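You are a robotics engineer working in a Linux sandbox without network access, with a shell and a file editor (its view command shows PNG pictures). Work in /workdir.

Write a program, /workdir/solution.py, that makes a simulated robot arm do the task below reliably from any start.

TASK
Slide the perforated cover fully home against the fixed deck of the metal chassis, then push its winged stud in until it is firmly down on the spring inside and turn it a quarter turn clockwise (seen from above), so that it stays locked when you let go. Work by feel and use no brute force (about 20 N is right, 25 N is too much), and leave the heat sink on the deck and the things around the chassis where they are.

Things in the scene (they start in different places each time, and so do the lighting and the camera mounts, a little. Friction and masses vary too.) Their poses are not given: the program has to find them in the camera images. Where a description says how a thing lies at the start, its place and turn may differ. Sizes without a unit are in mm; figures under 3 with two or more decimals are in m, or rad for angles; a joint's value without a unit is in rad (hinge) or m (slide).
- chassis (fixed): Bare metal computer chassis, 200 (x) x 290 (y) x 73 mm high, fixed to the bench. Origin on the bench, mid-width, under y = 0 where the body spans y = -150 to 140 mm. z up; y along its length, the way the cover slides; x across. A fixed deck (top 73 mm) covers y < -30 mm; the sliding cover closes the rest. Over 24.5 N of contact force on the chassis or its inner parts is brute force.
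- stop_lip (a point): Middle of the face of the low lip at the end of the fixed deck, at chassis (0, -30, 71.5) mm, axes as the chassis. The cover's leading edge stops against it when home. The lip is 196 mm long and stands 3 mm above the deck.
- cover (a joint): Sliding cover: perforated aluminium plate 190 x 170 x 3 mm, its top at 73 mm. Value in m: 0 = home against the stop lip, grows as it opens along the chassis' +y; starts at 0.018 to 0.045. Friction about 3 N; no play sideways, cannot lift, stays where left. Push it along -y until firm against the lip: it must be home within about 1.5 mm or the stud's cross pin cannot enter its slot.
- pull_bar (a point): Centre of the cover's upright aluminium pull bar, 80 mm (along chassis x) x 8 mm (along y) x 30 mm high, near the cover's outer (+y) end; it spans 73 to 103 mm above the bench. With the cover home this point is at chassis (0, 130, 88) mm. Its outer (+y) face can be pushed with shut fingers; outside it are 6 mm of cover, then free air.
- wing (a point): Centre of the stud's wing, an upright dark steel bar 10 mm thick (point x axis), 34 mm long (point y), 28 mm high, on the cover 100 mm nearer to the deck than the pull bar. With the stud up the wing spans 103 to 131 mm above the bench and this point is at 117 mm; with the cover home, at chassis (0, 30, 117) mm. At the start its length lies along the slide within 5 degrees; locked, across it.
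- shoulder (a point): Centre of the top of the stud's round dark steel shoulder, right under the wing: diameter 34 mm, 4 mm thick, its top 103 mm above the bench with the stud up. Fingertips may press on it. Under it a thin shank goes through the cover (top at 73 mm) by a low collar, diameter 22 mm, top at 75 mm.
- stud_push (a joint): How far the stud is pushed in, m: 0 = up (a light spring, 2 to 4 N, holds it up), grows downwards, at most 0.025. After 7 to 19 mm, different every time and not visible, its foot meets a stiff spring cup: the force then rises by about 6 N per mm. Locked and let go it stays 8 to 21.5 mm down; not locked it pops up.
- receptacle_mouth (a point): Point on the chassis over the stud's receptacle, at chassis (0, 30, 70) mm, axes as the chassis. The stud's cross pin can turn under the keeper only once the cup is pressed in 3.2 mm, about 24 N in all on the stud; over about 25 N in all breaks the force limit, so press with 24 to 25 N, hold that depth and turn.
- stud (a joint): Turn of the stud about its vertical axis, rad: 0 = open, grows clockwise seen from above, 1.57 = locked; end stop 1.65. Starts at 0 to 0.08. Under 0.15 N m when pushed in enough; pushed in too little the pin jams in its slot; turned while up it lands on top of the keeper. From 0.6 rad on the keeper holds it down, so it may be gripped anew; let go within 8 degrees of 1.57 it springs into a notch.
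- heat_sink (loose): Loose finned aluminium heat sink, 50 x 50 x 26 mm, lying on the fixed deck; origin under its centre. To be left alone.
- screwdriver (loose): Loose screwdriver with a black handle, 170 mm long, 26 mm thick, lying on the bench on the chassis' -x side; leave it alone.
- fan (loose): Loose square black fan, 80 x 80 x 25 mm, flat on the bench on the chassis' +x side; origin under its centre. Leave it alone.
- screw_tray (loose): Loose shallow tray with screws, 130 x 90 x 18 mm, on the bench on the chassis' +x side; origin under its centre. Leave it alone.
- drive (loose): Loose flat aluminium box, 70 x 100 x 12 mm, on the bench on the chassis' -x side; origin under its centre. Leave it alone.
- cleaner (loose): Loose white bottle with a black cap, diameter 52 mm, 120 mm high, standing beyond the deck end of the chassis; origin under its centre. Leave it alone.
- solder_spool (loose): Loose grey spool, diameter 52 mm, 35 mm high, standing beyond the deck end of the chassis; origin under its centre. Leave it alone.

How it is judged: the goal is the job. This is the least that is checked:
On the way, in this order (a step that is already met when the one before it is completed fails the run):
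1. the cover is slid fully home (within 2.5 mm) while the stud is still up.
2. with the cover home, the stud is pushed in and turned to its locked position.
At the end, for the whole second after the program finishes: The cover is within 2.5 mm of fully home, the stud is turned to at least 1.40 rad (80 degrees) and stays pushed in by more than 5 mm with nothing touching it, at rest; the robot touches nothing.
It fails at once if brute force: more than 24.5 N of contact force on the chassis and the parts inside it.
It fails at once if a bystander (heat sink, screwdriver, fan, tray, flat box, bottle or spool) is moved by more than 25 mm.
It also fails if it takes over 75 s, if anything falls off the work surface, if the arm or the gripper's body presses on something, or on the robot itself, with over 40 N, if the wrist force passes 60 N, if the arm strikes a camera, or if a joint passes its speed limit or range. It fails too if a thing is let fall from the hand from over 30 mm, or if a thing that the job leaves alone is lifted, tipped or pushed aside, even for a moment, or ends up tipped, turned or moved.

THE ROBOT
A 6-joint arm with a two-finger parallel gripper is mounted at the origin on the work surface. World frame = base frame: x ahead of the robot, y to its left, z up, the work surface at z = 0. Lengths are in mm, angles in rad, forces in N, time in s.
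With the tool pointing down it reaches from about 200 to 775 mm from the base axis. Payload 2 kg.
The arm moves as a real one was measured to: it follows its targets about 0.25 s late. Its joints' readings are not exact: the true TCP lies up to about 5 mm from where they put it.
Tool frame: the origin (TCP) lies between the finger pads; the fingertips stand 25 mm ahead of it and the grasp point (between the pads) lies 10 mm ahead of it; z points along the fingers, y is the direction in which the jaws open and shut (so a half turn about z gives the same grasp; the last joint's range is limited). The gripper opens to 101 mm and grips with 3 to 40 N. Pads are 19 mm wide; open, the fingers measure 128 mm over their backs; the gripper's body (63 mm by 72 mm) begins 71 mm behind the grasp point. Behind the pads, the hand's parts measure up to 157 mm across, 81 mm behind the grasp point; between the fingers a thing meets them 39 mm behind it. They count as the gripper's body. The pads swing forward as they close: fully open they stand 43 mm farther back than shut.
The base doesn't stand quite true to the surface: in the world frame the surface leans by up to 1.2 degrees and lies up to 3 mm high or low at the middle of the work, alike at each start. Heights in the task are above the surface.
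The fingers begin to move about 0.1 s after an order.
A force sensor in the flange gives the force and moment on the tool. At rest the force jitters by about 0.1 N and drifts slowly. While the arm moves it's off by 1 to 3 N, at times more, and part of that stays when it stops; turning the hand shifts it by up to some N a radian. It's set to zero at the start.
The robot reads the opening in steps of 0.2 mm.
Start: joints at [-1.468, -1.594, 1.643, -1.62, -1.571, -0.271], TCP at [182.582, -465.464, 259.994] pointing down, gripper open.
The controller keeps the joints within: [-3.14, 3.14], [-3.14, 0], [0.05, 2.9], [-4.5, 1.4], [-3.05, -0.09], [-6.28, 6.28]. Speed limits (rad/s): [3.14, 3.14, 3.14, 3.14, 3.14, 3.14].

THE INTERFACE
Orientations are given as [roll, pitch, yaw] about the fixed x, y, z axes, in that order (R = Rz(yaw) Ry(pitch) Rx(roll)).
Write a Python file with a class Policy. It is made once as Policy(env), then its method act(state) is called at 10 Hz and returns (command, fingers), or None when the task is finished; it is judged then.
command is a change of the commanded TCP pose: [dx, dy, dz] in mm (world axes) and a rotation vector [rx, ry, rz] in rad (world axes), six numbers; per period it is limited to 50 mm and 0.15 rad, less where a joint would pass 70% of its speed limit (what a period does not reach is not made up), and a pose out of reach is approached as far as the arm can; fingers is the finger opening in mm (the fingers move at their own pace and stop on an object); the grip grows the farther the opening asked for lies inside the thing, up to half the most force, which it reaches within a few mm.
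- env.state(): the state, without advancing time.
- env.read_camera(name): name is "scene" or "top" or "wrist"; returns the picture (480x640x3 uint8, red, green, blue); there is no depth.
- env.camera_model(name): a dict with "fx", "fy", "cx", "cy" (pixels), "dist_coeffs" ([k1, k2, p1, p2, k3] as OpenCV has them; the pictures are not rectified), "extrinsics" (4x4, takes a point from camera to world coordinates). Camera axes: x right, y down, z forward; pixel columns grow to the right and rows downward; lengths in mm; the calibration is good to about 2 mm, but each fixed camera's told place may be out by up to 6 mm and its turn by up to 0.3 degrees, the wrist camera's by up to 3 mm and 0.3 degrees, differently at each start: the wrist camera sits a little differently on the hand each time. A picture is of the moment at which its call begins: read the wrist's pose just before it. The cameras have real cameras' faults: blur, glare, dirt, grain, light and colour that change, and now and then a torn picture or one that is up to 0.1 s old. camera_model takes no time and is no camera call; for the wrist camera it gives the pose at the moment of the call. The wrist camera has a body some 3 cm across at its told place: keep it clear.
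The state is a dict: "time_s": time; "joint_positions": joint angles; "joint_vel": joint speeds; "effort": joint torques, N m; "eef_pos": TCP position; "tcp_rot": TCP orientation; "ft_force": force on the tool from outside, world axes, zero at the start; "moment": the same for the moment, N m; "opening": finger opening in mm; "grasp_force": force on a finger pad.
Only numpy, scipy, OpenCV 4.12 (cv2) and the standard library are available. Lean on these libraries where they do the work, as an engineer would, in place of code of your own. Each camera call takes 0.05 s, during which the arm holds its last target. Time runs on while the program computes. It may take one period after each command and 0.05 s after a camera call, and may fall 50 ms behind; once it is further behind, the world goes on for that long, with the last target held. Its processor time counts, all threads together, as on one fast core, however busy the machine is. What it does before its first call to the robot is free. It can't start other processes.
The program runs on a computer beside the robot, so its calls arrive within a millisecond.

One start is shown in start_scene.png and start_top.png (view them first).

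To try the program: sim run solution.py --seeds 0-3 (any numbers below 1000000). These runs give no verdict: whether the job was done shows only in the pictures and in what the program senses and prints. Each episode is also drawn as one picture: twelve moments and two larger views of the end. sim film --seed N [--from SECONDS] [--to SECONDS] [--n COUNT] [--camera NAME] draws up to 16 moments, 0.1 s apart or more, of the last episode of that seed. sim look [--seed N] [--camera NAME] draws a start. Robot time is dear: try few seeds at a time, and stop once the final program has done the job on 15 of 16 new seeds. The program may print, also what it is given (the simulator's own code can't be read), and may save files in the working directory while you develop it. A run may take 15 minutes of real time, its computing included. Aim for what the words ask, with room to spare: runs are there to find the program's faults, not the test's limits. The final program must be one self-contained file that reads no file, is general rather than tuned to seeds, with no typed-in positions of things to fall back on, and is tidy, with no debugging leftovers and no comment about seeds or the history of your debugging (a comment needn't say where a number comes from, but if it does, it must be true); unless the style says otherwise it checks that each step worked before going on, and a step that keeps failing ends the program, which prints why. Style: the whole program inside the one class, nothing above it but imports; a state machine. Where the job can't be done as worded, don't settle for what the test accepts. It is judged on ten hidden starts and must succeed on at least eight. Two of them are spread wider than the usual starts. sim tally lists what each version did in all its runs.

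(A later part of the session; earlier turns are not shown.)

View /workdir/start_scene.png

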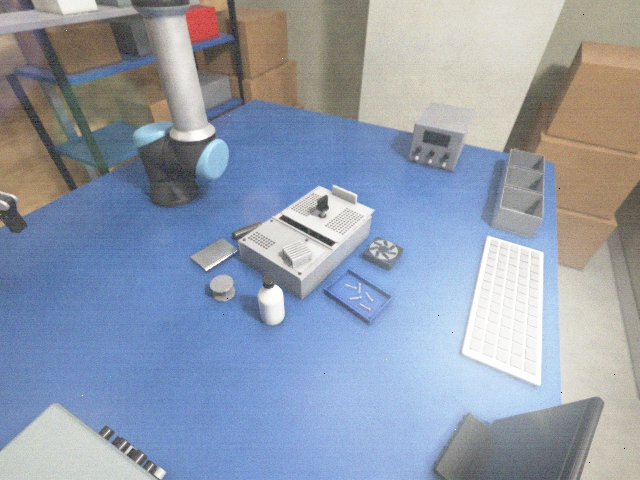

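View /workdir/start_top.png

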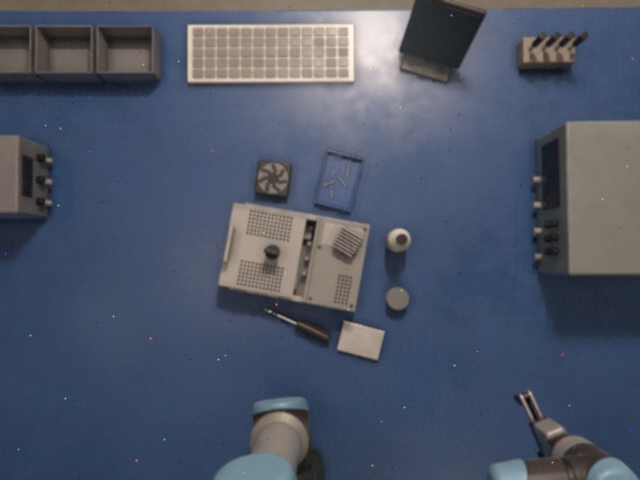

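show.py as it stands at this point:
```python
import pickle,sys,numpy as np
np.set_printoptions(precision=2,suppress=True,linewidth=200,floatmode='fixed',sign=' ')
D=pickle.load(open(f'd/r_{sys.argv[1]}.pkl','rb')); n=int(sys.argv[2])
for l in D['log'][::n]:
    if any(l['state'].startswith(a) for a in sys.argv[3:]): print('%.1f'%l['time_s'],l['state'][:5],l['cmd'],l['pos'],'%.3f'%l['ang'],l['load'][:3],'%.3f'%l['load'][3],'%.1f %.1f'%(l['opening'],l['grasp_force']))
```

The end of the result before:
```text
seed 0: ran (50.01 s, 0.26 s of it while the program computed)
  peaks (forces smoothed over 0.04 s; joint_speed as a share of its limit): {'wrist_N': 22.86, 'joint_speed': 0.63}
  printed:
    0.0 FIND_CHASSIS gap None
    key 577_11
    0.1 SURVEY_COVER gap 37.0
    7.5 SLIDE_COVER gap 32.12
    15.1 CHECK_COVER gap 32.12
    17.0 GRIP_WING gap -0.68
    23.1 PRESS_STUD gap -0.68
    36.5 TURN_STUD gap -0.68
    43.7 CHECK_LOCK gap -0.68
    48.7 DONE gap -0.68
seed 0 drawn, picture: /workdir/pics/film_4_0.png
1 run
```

```bash
cd /workdir; python3 show.py 577_11 2 SLIDE GRIP PRESS TURN CHECK_L
```

View /workdir/pics/film_4_0.png

```text
7.5 SLIDE [   2.39   17.84  134.65] [   2.54   13.00  136.68] -0.000 [ 0.68 -0.11 -0.41] 0.014 100.0 0.0
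7.7 SLIDE [   1.71   48.60  121.89] [   2.54   14.70  136.04] -0.000 [ 0.72 -0.34 -0.18] 0.006 93.3 0.0
7.9 SLIDE [   0.79   89.91  104.76] [   2.48   30.47  129.59] -0.000 [ 0.78 -0.36  0.95] 0.010 69.3 0.0
8.1 SLIDE [   0.11  120.67   92.00] [   2.14   62.94  116.25] -0.000 [ 0.81 -0.14  0.62] 0.014 37.8 0.0
8.3 SLIDE [   0.00  125.17   87.17] [   1.32   98.02  101.61] -0.000 [ 0.78  0.17 -0.23] 0.006 12.5 0.0
8.5 SLIDE [   0.00  123.14   69.93] [   0.42  118.12   92.18] -0.000 [ 0.81  0.19 -0.02] 0.014 -0.0 0.0
8.7 SLIDE [   0.00  120.69   49.11] [   0.21  122.84   80.72] -0.000 [ 0.81  0.02  1.11] 0.013 -0.0 0.0
8.9 SLIDE [   0.00  119.50   39.00] [   0.23  122.07   62.89] 0.000 [ 0.85 -0.08  0.37] 0.011 -0.0 0.0
9.1 SLIDE [   0.00  119.50   39.00] [   0.09  120.38   47.06] 0.000 [ 0.82 -0.09 -0.37] 0.010 -0.0 0.0
9.3 SLIDE [   0.00  119.50   39.00] [   0.05  119.71   40.90] 0.000 [ 0.83 -0.07  0.16] 0.009 -0.0 0.0
9.5 SLIDE [   0.00  119.50   39.00] [   0.02  119.54   39.41] 0.000 [ 0.82 -0.05 -0.27] 0.014 -0.0 0.0
9.7 SLIDE [   0.00  119.50   39.00] [   0.02  119.49   39.08] 0.000 [ 0.84 -0.09 -0.11] 0.007 -0.0 0.0
9.9 SLIDE [   0.00  119.50   39.00] [   0.03  119.48   39.03] 0.000 [ 0.85 -0.08  0.10] 0.007 -0.0 0.0
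10.1 SLIDE [   0.00  117.10   39.00] [   0.00  119.48   39.01] 0.000 [ 0.01  0.04  0.20] 0.000 -0.0 0.0
10.3 SLIDE [   0.00  114.70   39.00] [   0.01  118.37   39.02] 0.000 [ 0.02  0.03 -0.17] 0.001 -0.0 0.0
10.5 SLIDE [   0.00  112.30   39.00] [ -0.00 116.29  39.00] 0.000 [-0.05  0.08 -0.02] 0.006 -0.0 0.0
10.7 SLIDE [   0.00  109.90   39.00] [   0.01  114.02   39.01] 0.000 [ 0.32  3.47 -0.57] 0.000 -0.0 1.6
10.9 SLIDE [   0.00  107.50   39.00] [ -0.01 111.99  39.06] -0.000 [ 0.73  3.33 -1.06] 0.004 -0.0 1.5
11.1 SLIDE [   0.00  105.10   39.00] [ -0.01 109.54  39.06] -0.000 [ 0.75  3.29 -1.59] 0.008 -0.0 1.5
11.3 SLIDE [   0.00  102.70   39.00] [ -0.01 107.18  39.05] -0.000 [ 0.72  3.27 -1.45] 0.007 -0.0 1.5
11.5 SLIDE [   0.00  100.30   39.00] [   0.04  104.77   39.08] -0.000 [ 0.76  3.32 -1.69] 0.012 -0.0 1.5
11.7 SLIDE [  0.00  97.90  39.00] [   0.02  102.36   39.07] -0.000 [ 0.84  3.33 -0.64] 0.006 -0.0 1.5
11.9 SLIDE [  0.00  95.50  39.00] [ -0.00 100.02  39.09] -0.000 [ 0.88  3.32 -0.66] 0.011 -0.0 1.5
12.1 SLIDE [  0.00  93.10  39.00] [  0.05  97.59  39.14] -0.000 [ 0.86  3.30 -0.68] 0.012 -0.0 1.5
12.3 SLIDE [  0.00  90.70  39.00] [  0.06  95.19  39.14] -0.000 [ 0.84  3.32 -0.60] 0.011 -0.0 1.5
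12.5 SLIDE [  0.00  88.30  39.00] [  0.05  92.75  39.11] -0.000 [ 0.92  3.33 -0.68] 0.011 -0.0 1.5
12.7 SLIDE [  0.00  85.90  39.00] [  0.07  90.37  39.13] -0.000 [ 0.93  3.32 -0.33] 0.014 -0.0 1.5
12.9 SLIDE [  0.00  83.50  39.00] [  0.09  87.97  39.16] -0.000 [ 0.97  3.28 -0.45] 0.007 -0.0 1.5
13.1 SLIDE [  0.00  82.00  39.00] [  0.09  85.58  39.15] -0.000 [ 1.00  3.31 -0.28] 0.008 -0.0 1.5
13.3 SLIDE [  0.00  81.40  39.00] [  0.12  83.43  39.16] -0.000 [ 0.96  3.16 -0.42] 0.007 -0.0 1.5
13.5 SLIDE [  0.00  80.80  39.00] [  0.11  82.33  39.18] -0.000 [ 0.91  3.18 -0.07] 0.012 -0.0 1.5
13.7 SLIDE [  0.00  80.20  39.00] [  0.13  81.62  39.20] -0.000 [ 0.99  3.18 -0.13] 0.008 -0.0 1.5
13.9 SLIDE [  0.00  79.60  39.00] [  0.10  81.31  39.18] -0.000 [ 1.68  6.62 -0.91] 0.012 -0.0 3.1
14.1 SLIDE [  0.00  79.30  39.00] [  0.07  81.17  39.22] -0.001 [ 2.59 10.67 -2.28] 0.022 -0.0 5.0
14.3 SLIDE [  0.00  80.55  39.00] [  0.03  81.04  39.27] -0.001 [ 3.34 13.82 -3.32] 0.027 -0.0 6.5
14.5 SLIDE [  0.00  86.05  39.00] [-0.01 81.21 39.18] -0.001 [ 2.61 10.83 -2.08] 0.019 -0.0 5.1
14.7 SLIDE [  0.00  87.61  48.53] [-0.01 82.93 39.03] -0.000 [-0.08  0.02 -0.46] -0.001 -0.0 0.0
14.9 SLIDE [  0.00  88.99  90.47] [-0.10 86.08 42.09] 0.000 [-0.02  0.03 -1.95] -0.007 -0.0 0.0
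17.0 GRIP_ [-0.53  0.54 99.31] [-0.52  0.56 99.82] 0.040 [ 0.01  0.05 -0.46] 0.006 16.0 0.0
17.2 GRIP_ [-0.48  0.49 95.77] [-0.52  0.56 99.67] 0.040 [-0.03  0.06 -0.62] 0.007 16.0 0.0
17.4 GRIP_ [-0.40  0.41 89.74] [-0.47  0.51 97.89] 0.040 [ 0.03 -0.02 -0.57] 0.000 16.0 0.0
17.6 GRIP_ [-0.30  0.30 82.34] [-0.38  0.45 93.59] 0.040 [-0.04 -0.01 -0.69] -0.003 16.0 0.0
17.8 GRIP_ [-0.19  0.19 74.66] [-0.33  0.36 87.30] 0.040 [-0.01  0.04  0.14] 0.001 16.0 0.0
18.0 GRIP_ [-0.09  0.10 67.81] [-0.19  0.28 80.04] 0.040 [ 0.05  0.04  0.17] -0.000 16.0 0.0
18.2 GRIP_ [-0.03  0.03 62.89] [-0.12  0.17 72.74] 0.040 [-0.03 -0.01 -0.61] -0.005 16.0 0.0
18.4 GRIP_ [-0.00  0.00 61.00] [-0.03  0.06 66.64] 0.040 [ 0.06 -0.02  0.39] 0.003 16.0 0.0
18.6 GRIP_ [-0.00  0.00 61.00] [-0.01 -0.01 62.77] 0.040 [ 0.04  0.02 -0.04] 0.004 16.0 0.0
18.8 GRIP_ [-0.00  0.00 61.00] [  0.01   0.01  61.41] 0.040 [-0.01  0.04  0.04] 0.001 16.0 0.0
19.0 GRIP_ [-0.00  0.00 61.00] [  0.02   0.00  61.10] 0.040 [ 0.03  0.00 -0.42] -0.002 16.0 0.0
19.2 GRIP_ [-0.00  0.00 61.00] [ 0.04 -0.03 61.06] 0.040 [ 0.02  0.01 -0.33] 0.003 16.0 0.0
19.4 GRIP_ [-0.00  0.00 61.00] [ 0.02 -0.01 61.03] 0.040 [ 0.03 -0.00  0.02] 0.005 16.0 0.0
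19.6 GRIP_ [  0.00   0.00  59.80] [  0.03   0.01  61.02] 0.040 [ 0.01  0.02 -0.18] 0.001 16.0 0.0
19.8 GRIP_ [ 0.00 -0.00 58.60] [ 0.04 -0.02 60.45] 0.040 [ 0.01 -0.01 -0.01] -0.002 16.0 0.0
20.0 GRIP_ [-0.00  0.00 57.40] [ 0.05 -0.00 59.43] 0.040 [-0.01  0.02  0.02] -0.001 16.0 0.0
20.2 GRIP_ [-0.00  0.00 56.20] [ 0.04 -0.03 58.27] 0.040 [-0.01  0.02  0.25] -0.003 16.0 0.0
20.4 GRIP_ [-0.00  0.00 55.00] [  0.01   0.00  57.06] 0.040 [ 0.00 -0.01  0.22] -0.004 16.0 0.0
20.6 GRIP_ [  0.00   0.00  53.80] [ 0.02 -0.01 55.87] 0.040 [ 0.04  0.03  0.05] 0.002 16.0 0.0
20.8 GRIP_ [  0.00   0.01  52.60] [  0.02   0.00  54.65] 0.040 [-0.01  0.02  0.23] 0.004 16.0 0.0
21.0 GRIP_ [  0.00   0.01  51.40] [  0.01   0.01  53.45] 0.040 [-0.01  0.01  0.08] -0.001 16.0 0.0
21.2 GRIP_ [  0.00   0.01  50.20] [ 0.03 -0.01 52.27] 0.040 [-0.01  0.01  0.52] -0.002 16.0 0.0
21.4 GRIP_ [-0.01  0.01 49.00] [ 0.11 -0.01 51.18] 0.040 [-0.29 -0.04  2.14] -0.006 16.0 0.6
21.6 GRIP_ [-0.01  0.01 49.00] [  0.08   0.01  49.99] 0.040 [-0.27 -0.05  1.13] -0.005 16.0 0.7
21.8 GRIP_ [-0.01  0.01 49.00] [ 0.09 -0.00 49.37] 0.040 [-0.23 -0.04  1.26] -0.005 16.0 0.7
22.0 GRIP_ [-0.02  0.00 49.00] [ 0.07 -0.00 49.17] 0.040 [-0.24 -0.09  1.56] 0.006 16.0 0.7
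22.2 GRIP_ [-0.02 -0.01 49.00] [ 0.06 -0.06 49.13] 0.040 [-0.21 -0.39  1.48] -0.002 9.3 20.1
22.4 GRIP_ [-0.03 -0.02 49.00] [ 0.09 -0.03 49.19] 0.040 [-0.17 -0.33  1.54] -0.004 9.3 20.1
22.6 GRIP_ [-0.04 -0.04 49.00] [ 0.07 -0.03 49.15] 0.040 [-0.15 -0.25  1.54] -0.006 9.3 20.1
22.8 GRIP_ [-0.04 -0.04 49.00] [ 0.06 -0.04 49.15] 0.040 [-0.09 -0.21  1.59] -0.001 9.3 20.1
23.0 GRIP_ [-0.04 -0.05 49.00] [ 0.07 -0.02 49.17] 0.040 [-0.06 -0.15  1.62] -0.003 9.3 20.1
23.2 PRESS [-0.04 -0.06 48.40] [ 0.07 -0.06 49.14] 0.040 [-0.07 -0.12  1.49] -0.005 9.3 20.1
23.4 PRESS [-0.05 -0.06 47.80] [ 0.08 -0.07 48.91] 0.040 [-0.04 -0.10  1.65] -0.000 9.3 20.1
23.6 PRESS [-0.05 -0.06 47.20] [ 0.06 -0.06 48.34] 0.040 [-0.01 -0.13  1.51] -0.005 9.3 20.1
23.8 PRESS [-0.05 -0.07 46.60] [ 0.08 -0.08 47.79] 0.040 [-0.00 -0.13  1.73] -0.010 9.3 20.1
24.0 PRESS [-0.05 -0.08 46.00] [ 0.08 -0.04 47.22] 0.040 [-0.03 -0.11  1.68] -0.005 9.3 20.1
24.2 PRESS [-0.05 -0.08 45.40] [ 0.08 -0.09 46.61] 0.040 [ 0.01 -0.12  1.49] -0.006 9.3 20.1
24.4 PRESS [-0.05 -0.09 44.80] [ 0.08 -0.05 46.03] 0.040 [ 0.03 -0.13  1.99] -0.003 9.3 20.1
24.6 PRESS [-0.05 -0.09 44.20] [ 0.06 -0.09 45.41] 0.040 [-0.01 -0.10  2.22] -0.011 9.3 20.1
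24.8 PRESS [-0.05 -0.09 43.60] [ 0.09 -0.10 44.77] 0.040 [-0.07 -0.11  2.10] -0.008 9.3 20.1
25.0 PRESS [-0.05 -0.10 43.00] [ 0.09 -0.11 44.20] 0.040 [-0.05 -0.13  2.21] -0.003 9.3 20.1
25.2 PRESS [-0.06 -0.10 42.40] [ 0.13 -0.09 43.66] 0.040 [-0.06 -0.12  2.19] -0.003 9.3 20.1
25.4 PRESS [-0.06 -0.11 41.80] [ 0.10 -0.07 43.05] 0.040 [-0.00 -0.09  1.97] -0.009 9.3 20.1
25.6 PRESS [-0.06 -0.11 41.20] [ 0.09 -0.12 42.41] 0.040 [-0.00 -0.12  2.25] -0.007 9.3 20.1
25.8 PRESS [-0.06 -0.12 40.60] [ 0.09 -0.10 41.82] 0.040 [-0.01 -0.12  2.74] -0.003 9.3 20.1
26.0 PRESS [-0.06 -0.12 40.00] [ 0.08 -0.11 41.22] 0.040 [-0.01 -0.11  2.94] -0.003 9.3 20.1
26.2 PRESS [-0.06 -0.13 39.40] [ 0.08 -0.10 40.64] 0.040 [ 0.02 -0.13  2.61] -0.002 9.3 20.1
26.4 PRESS [-0.06 -0.13 38.80] [ 0.10 -0.12 40.03] 0.040 [-0.04 -0.15  2.39] -0.007 9.3 20.1
26.6 PRESS [-0.06 -0.14 38.20] [ 0.09 -0.13 39.44] 0.040 [-0.02 -0.16  2.69] -0.012 9.3 20.2
26.8 PRESS [-0.06 -0.15 37.60] [ 0.09 -0.11 38.84] 0.040 [-0.01 -0.16  2.41] -0.013 9.3 20.2
27.0 PRESS [-0.06 -0.15 37.00] [ 0.09 -0.14 38.23] 0.040 [-0.01 -0.12  2.61] -0.006 9.3 20.2
27.2 PRESS [-0.06 -0.15 36.40] [ 0.11 -0.14 37.66] 0.040 [-0.01 -0.09  2.37] 0.002 9.3 20.2
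27.4 PRESS [-0.06 -0.16 35.80] [ 0.12 -0.14 37.10] 0.040 [ 0.00 -0.06  2.69] -0.007 9.3 20.2
27.6 PRESS [-0.06 -0.16 35.20] [ 0.13 -0.17 36.47] 0.040 [-0.03 -0.08  2.79] -0.004 9.3 20.2
27.8 PRESS [-0.06 -0.16 34.60] [ 0.09 -0.13 35.85] 0.040 [-0.04 -0.12  2.87] -0.008 9.3 20.2
28.0 PRESS [-0.07 -0.17 34.00] [ 0.15 -0.14 35.34] 0.040 [-0.48 -0.22  3.87] -0.009 9.3 20.5
28.2 PRESS [-0.13 -0.19 33.40] [ 0.16 -0.14 34.86] 0.040 [-1.52 -0.60  6.23] -0.008 9.3 20.9
28.4 PRESS [-0.21 -0.22 33.10] [ 0.18 -0.18 34.39] 0.040 [-2.09 -0.79  8.50] -0.011 9.3 21.1
28.6 PRESS [-0.30 -0.26 33.10] [ 0.16 -0.17 34.02] 0.040 [-2.40 -0.86  9.61] -0.009 9.3 21.4
28.8 PRESS [-0.39 -0.29 33.10] [ 0.14 -0.18 33.93] 0.040 [-2.17 -0.71 10.37] -0.006 9.3 21.4
29.0 PRESS [-0.46 -0.31 33.10] [ 0.15 -0.18 33.97] 0.040 [-1.67 -0.51 10.15] -0.007 9.3 21.4
29.2 PRESS [-0.52 -0.33 33.10] [ 0.10 -0.22 33.96] 0.040 [-1.24 -0.38  9.92] -0.007 9.3 21.5
29.4 PRESS [-0.55 -0.34 33.10] [ 0.06 -0.20 33.94] 0.040 [-0.86 -0.20 10.18] -0.007 9.3 21.5
29.6 PRESS [-0.58 -0.34 32.62] [ 0.04 -0.21 33.97] 0.040 [-0.65 -0.13  9.71] -0.008 9.3 21.5
29.8 PRESS [-0.61 -0.35 32.38] [ 0.04 -0.20 33.82] 0.040 [-0.82 -0.12 10.81] -0.001 9.3 21.6
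30.0 PRESS [-0.65 -0.36 32.38] [ 0.04 -0.19 33.57] 0.040 [-1.16 -0.25 11.88] -0.002 9.3 21.8
30.2 PRESS [-0.70 -0.37 32.38] [ 0.02 -0.22 33.46] 0.040 [-1.12 -0.27 12.02] -0.013 9.3 21.9
30.4 PRESS [-0.74 -0.37 32.38] [ 0.02 -0.25 33.44] 0.040 [-0.88 -0.20 12.12] -0.003 9.3 21.9
30.6 PRESS [-0.77 -0.38 32.38] [-0.00 -0.24 33.46] 0.040 [-0.65 -0.12 12.19] 0.000 9.3 21.9
30.8 PRESS [-0.79 -0.38 32.38] [-0.01 -0.23 33.47] 0.040 [-0.45 -0.05 12.40] -0.004 9.3 21.9
31.0 PRESS [-0.80 -0.38 31.55] [-0.04 -0.24 33.43] 0.040 [-0.34 -0.04 12.11] 0.002 9.3 21.9
31.2 PRESS [-0.83 -0.39 31.14] [-0.03 -0.23 33.16] 0.040 [-0.88 -0.20 13.72] -0.008 9.3 22.1
31.4 PRESS [-0.89 -0.41 31.14] [-0.02 -0.21 32.69] 0.040 [-1.62 -0.47 15.80] -0.002 9.3 22.5
31.6 PRESS [-0.96 -0.43 31.14] [-0.00 -0.23 32.58] 0.040 [-1.73 -0.50 16.24] -0.005 9.3 22.5
31.8 PRESS [-1.02 -0.44 31.14] [-0.08 -0.23 32.52] 0.040 [-1.39 -0.42 16.53] -0.011 9.3 22.5
32.0 PRESS [-1.06 -0.46 31.14] [-0.07 -0.24 32.55] 0.040 [-1.04 -0.27 16.21] -0.008 9.3 22.5
32.2 PRESS [-1.09 -0.47 31.14] [-0.11 -0.24 32.55] 0.040 [-0.75 -0.19 16.25] -0.006 9.3 22.5
32.4 PRESS [-1.12 -0.47 30.30] [-0.12 -0.22 32.56] 0.040 [-0.54 -0.07 16.31] -0.004 9.3 22.5
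32.6 PRESS [-1.15 -0.48 29.88] [-0.09 -0.26 32.27] 0.040 [-1.06 -0.29 17.78] -0.013 9.3 22.8
32.8 PRESS [-1.22 -0.50 29.88] [-0.10 -0.22 31.81] 0.040 [-1.82 -0.55 19.97] -0.011 9.3 23.2
33.0 PRESS [-1.30 -0.52 29.88] [-0.10 -0.28 31.66] 0.040 [-1.86 -0.57 20.62] -0.019 9.3 23.3
33.2 PRESS [-1.36 -0.54 29.88] [-0.17 -0.25 31.60] 0.040 [-1.54 -0.42 20.73] -0.016 9.3 23.3
33.4 PRESS [-1.41 -0.55 29.88] [-0.15 -0.30 31.66] 0.040 [-1.12 -0.26 20.51] -0.016 9.3 23.3
33.6 PRESS [-1.44 -0.56 29.88] [-0.18 -0.28 31.66] 0.040 [-0.78 -0.16 20.66] -0.013 9.3 23.3
33.8 PRESS [-1.47 -0.56 29.44] [-0.21 -0.29 31.66] 0.040 [-0.56 -0.08 20.50] -0.013 9.3 23.3
34.0 PRESS [-1.50 -0.57 29.23] [-0.20 -0.30 31.53] 0.040 [-0.75 -0.17 21.24] -0.009 9.3 23.4
34.2 PRESS [-1.54 -0.58 29.23] [-0.18 -0.28 31.29] 0.040 [-1.11 -0.25 22.35] -0.010 9.3 23.6
34.4 PRESS [-1.58 -0.59 29.23] [-0.20 -0.32 31.20] 0.040 [-1.05 -0.26 22.49] -0.012 9.3 23.7
34.6 PRESS [-1.62 -0.60 29.23] [-0.24 -0.30 31.22] 0.040 [-0.85 -0.20 22.54] -0.013 9.3 23.7
34.8 PRESS [-1.64 -0.60 29.23] [-0.23 -0.33 31.21] 0.040 [-0.61 -0.13 22.48] -0.010 9.3 23.7
35.0 PRESS [-1.66 -0.61 29.23] [-0.27 -0.32 31.20] 0.040 [-0.44 -0.07 22.36] -0.009 9.3 23.7
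35.2 PRESS [-1.67 -0.61 29.02] [-0.24 -0.32 31.23] 0.040 [-0.30 -0.01 22.39] -0.010 9.3 23.7
35.4 PRESS [-1.69 -0.61 28.91] [-0.27 -0.31 31.17] 0.040 [-0.38 -0.04 22.97] -0.014 9.3 23.7
35.6 PRESS [-1.71 -0.62 28.91] [-0.23 -0.32 31.06] 0.040 [-0.54 -0.13 23.14] -0.017 9.3 23.8
35.8 PRESS [-1.73 -0.62 28.91] [-0.29 -0.28 31.01] 0.040 [-0.51 -0.12 23.47] -0.011 9.3 23.8
36.0 PRESS [-1.75 -0.62 28.91] [-0.29 -0.30 31.01] 0.040 [-0.42 -0.09 23.47] -0.013 9.3 23.8
36.2 PRESS [-1.76 -0.63 28.91] [-0.26 -0.33 31.02] 0.040 [-0.30 -0.06 23.44] -0.005 9.3 23.9
36.4 PRESS [-1.77 -0.63 28.91] [-0.28 -0.31 31.03] 0.040 [-0.22 -0.03 23.22] -0.012 9.3 23.9
36.6 TURN_ [-1.78 -0.63 28.91] [-0.31 -0.31 30.99] 0.040 [-0.15 -0.02 23.23] -0.001 9.3 23.9
36.8 TURN_ [-1.78 -0.63 28.91] [-0.29 -0.33 31.01] 0.051 [-0.09 -0.02 23.28] 0.020 9.3 23.8
37.0 TURN_ [-1.78 -0.63 28.91] [-0.31 -0.32 31.01] 0.072 [-0.05  0.01 22.87] 0.023 9.3 23.8
37.2 TURN_ [-1.78 -0.63 28.91] [-0.31 -0.32 31.01] 0.095 [ 0.03 -0.04 23.13] 0.015 9.3 23.8
37.4 TURN_ [-1.78 -0.63 28.91] [-0.34 -0.30 31.00] 0.119 [ 0.05 -0.04 23.26] 0.028 9.3 23.8
37.6 TURN_ [-1.78 -0.64 28.91] [-0.29 -0.30 31.04] 0.143 [ 0.06 -0.06 22.57] 0.021 9.3 23.8
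37.8 TURN_ [-1.78 -0.64 28.91] [-0.32 -0.31 30.99] 0.167 [ 0.03 -0.08 23.38] 0.023 9.3 23.8
38.0 TURN_ [-1.78 -0.64 28.91] [-0.29 -0.31 31.03] 0.191 [ 0.00 -0.05 23.00] 0.028 9.3 23.8
38.2 TURN_ [-1.77 -0.64 28.91] [-0.29 -0.32 31.03] 0.215 [ 0.13 -0.09 23.17] 0.026 9.3 23.8
38.4 TURN_ [-1.77 -0.65 28.91] [-0.30 -0.34 31.03] 0.239 [ 0.12 -0.04 23.26] 0.038 9.3 23.9
38.6 TURN_ [-1.77 -0.65 28.91] [-0.27 -0.33 31.07] 0.263 [ 0.04 -0.05 22.72] 0.026 9.3 23.9
38.8 TURN_ [-1.76 -0.65 28.91] [-0.28 -0.33 31.03] 0.287 [ 0.07 -0.10 22.75] 0.035 9.3 23.9
39.0 TURN_ [-1.76 -0.65 28.91] [-0.30 -0.33 31.02] 0.311 [ 0.05 -0.05 23.14] 0.035 9.3 23.9
39.2 TURN_ [-1.76 -0.65 28.91] [-0.30 -0.31 31.04] 0.335 [-0.00 -0.06 22.95] 0.035 9.3 23.9
39.4 TURN_ [-1.76 -0.66 28.91] [-0.31 -0.31 31.02] 0.359 [ 0.07 -0.08 23.10] 0.038 9.3 23.9
39.6 TURN_ [-1.76 -0.66 28.91] [-0.29 -0.32 31.04] 0.383 [ 0.05 -0.07 23.36] 0.043 9.3 23.9
39.8 TURN_ [-1.76 -0.66 28.91] [-0.30 -0.32 31.01] 0.407 [ 0.07 -0.09 23.09] 0.042 9.3 23.9
40.0 TURN_ [-1.75 -0.67 28.91] [-0.31 -0.31 31.04] 0.431 [ 0.08 -0.09 22.70] 0.042 9.3 23.9
40.2 TURN_ [-1.75 -0.67 28.91] [-0.31 -0.31 31.02] 0.455 [ 0.09 -0.10 22.93] 0.043 9.3 23.9
40.4 TURN_ [-1.75 -0.68 28.91] [-0.31 -0.34 31.02] 0.479 [ 0.05 -0.09 23.17] 0.051 9.3 23.9
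40.6 TURN_ [-1.75 -0.68 28.91] [-0.31 -0.33 31.00] 0.512 [ 0.05 -0.04 22.63] 0.055 9.3 23.9
40.8 TURN_ [-1.75 -0.69 28.91] [-0.27 -0.33 31.04] 0.576 [ 0.04 -0.12 22.90] 0.059 9.3 23.9
41.0 TURN_ [-1.74 -0.70 28.91] [-0.29 -0.35 31.03] 0.652 [ 0.09 -0.24 22.98] 0.061 9.3 24.0
41.2 TURN_ [-1.74 -0.70 28.91] [-0.29 -0.38 31.01] 0.732 [ 0.11 -0.22 22.95] 0.065 9.3 24.0
41.4 TURN_ [-1.73 -0.72 28.91] [-0.30 -0.33 31.00] 0.811 [ 0.10 -0.24 22.78] 0.074 9.3 24.0
41.6 TURN_ [-1.73 -0.73 28.91] [-0.33 -0.32 31.00] 0.891 [ 0.10 -0.31 22.97] 0.086 9.3 24.0
41.8 TURN_ [-1.73 -0.74 28.91] [-0.30 -0.33 31.03] 0.971 [ 0.08 -0.32 22.49] 0.085 9.3 24.1
42.0 TURN_ [-1.73 -0.75 28.91] [-0.27 -0.38 31.05] 1.051 [ 0.05 -0.37 22.68] 0.089 9.3 24.1
42.2 TURN_ [-1.72 -0.77 28.91] [-0.26 -0.37 31.02] 1.131 [ 0.06 -0.36 23.02] 0.106 9.3 24.1
42.4 TURN_ [-1.72 -0.78 28.91] [-0.29 -0.34 31.05] 1.211 [ 0.03 -0.37 22.76] 0.100 9.3 24.1
42.6 TURN_ [-1.72 -0.80 28.91] [-0.30 -0.37 31.00] 1.291 [ 0.04 -0.36 23.31] 0.113 9.3 24.2
42.8 TURN_ [-1.72 -0.81 28.91] [-0.28 -0.36 31.03] 1.371 [-0.07 -0.34 23.11] 0.113 9.3 24.2
43.0 TURN_ [-1.72 -0.83 28.91] [-0.31 -0.39 31.01] 1.451 [-0.05 -0.35 23.06] 0.125 9.3 24.3
43.2 TURN_ [-1.73 -0.84 28.91] [-0.29 -0.41 31.02] 1.528 [-0.07 -0.35 23.08] 0.135 9.3 24.3
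43.4 TURN_ [-1.73 -0.85 28.91] [-0.30 -0.40 31.03] 1.567 [-0.11 -0.30 22.47] 0.129 9.3 24.3
43.6 TURN_ [-1.73 -0.86 28.91] [-0.32 -0.40 31.03] 1.577 [-0.11 -0.24 23.02] 0.122 9.3 24.3
43.8 CHECK [-1.74 -0.87 29.31] [-0.29 -0.36 31.04] 1.579 [-0.08 -0.18 22.99] 0.124 9.3 24.3
44.0 CHECK [-1.73 -0.88 29.71] [-0.29 -0.40 31.18] 1.580 [ 0.32 -0.06 22.15] 0.125 9.3 24.1
44.2 CHECK [-1.70 -0.87 30.11] [-0.32 -0.42 31.44] 1.580 [  0.88   0.18  20.48] 0.126 9.3 24.0
44.4 CHECK [-1.65 -0.86 30.51] [-0.34 -0.40 31.75] 1.580 [  1.36   0.34  18.95] 0.127 9.3 23.8
44.6 CHECK [-1.59 -0.84 30.91] [-0.32 -0.44 32.04] 1.580 [  1.76   0.47  17.95] 0.131 9.3 23.5
44.8 CHECK [-1.59 -0.84 30.91] [-0.32 -0.41 32.38] 1.580 [  2.00   0.59  16.43] 0.132 9.3 23.3
45.0 CHECK [-1.59 -0.84 30.91] [-0.55 -0.47 32.27] 1.580 [  1.34   0.26  13.67] 0.102 15.8 6.9
45.2 CHECK [-1.59 -0.84 31.42] [-0.59 -0.47 32.25] 1.580 [  1.40   0.26  13.51] 0.104 15.8 6.8
45.4 CHECK [-1.59 -0.84 32.72] [-0.62 -0.46 32.45] 1.580 [  1.75   0.37  12.52] 0.108 15.8 6.4
45.6 CHECK [-1.59 -0.84 34.45] [-0.68 -0.53 33.06] 1.580 [ 2.60  0.46  7.85] 0.102 15.8 4.1
45.8 CHECK [-1.59 -0.84 36.27] [-1.50 -0.82 33.46] 1.580 [ 0.21 -1.29 -0.18] 0.111 16.0 0.0
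46.0 CHECK [-1.59 -0.84 37.83] [-1.56 -0.83 35.03] 1.580 [ 0.25 -1.25 -0.53] 0.108 16.0 0.0
46.2 CHECK [-1.59 -0.84 38.77] [-1.57 -0.86 36.70] 1.580 [ 0.27 -1.30 -0.17] 0.109 16.0 0.0
46.4 CHECK [-1.55 -0.82 40.11] [-1.54 -0.83 38.08] 1.580 [ 0.23 -1.31 -0.65] 0.107 16.0 0.0
46.6 CHECK [-1.34 -0.71 48.45] [-1.57 -0.82 39.11] 1.580 [ 0.26 -1.29 -0.83] 0.113 16.0 0.0
46.8 CHECK [-0.99 -0.52 61.89] [-1.49 -0.78 43.49] 1.580 [ 0.28 -1.28 -0.03] 0.108 16.0 0.0
47.0 CHECK [-0.60 -0.32 77.02] [-1.15 -0.64 53.30] 1.580 [ 0.22 -1.28 -1.14] 0.103 16.0 0.0
47.2 CHECK [-0.25 -0.13 90.45] [-0.70 -0.43 66.78] 1.580 [ 0.20 -1.27 -1.63] 0.108 16.0 0.0
47.4 CHECK [-0.03 -0.02 98.80] [-0.36 -0.20 80.83] 1.580 [ 0.27 -1.30 -0.08] 0.111 16.0 0.0
47.6 CHECK [   0.00    0.00  100.00] [-0.06 -0.11 92.25] 1.580 [ 0.26 -1.27 -0.92] 0.112 16.0 0.0
47.8 CHECK [   0.00    0.00  100.00] [ 0.04 -0.02 98.02] 1.580 [ 0.27 -1.30 -0.28] 0.115 16.0 0.0
48.0 CHECK [   0.00    0.00  100.00] [ 0.02 -0.03 99.58] 1.580 [ 0.31 -1.26 -0.54] 0.117 16.0 0.0
48.2 CHECK [   0.00    0.00  100.00] [ 0.03 -0.02 99.92] 1.580 [ 0.30 -1.27 -0.41] 0.111 16.0 0.0
48.4 CHECK [   0.00    0.00  100.00] [  0.02   0.00  99.98] 1.580 [ 0.29 -1.28 -0.50] 0.114 16.0 0.0
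```

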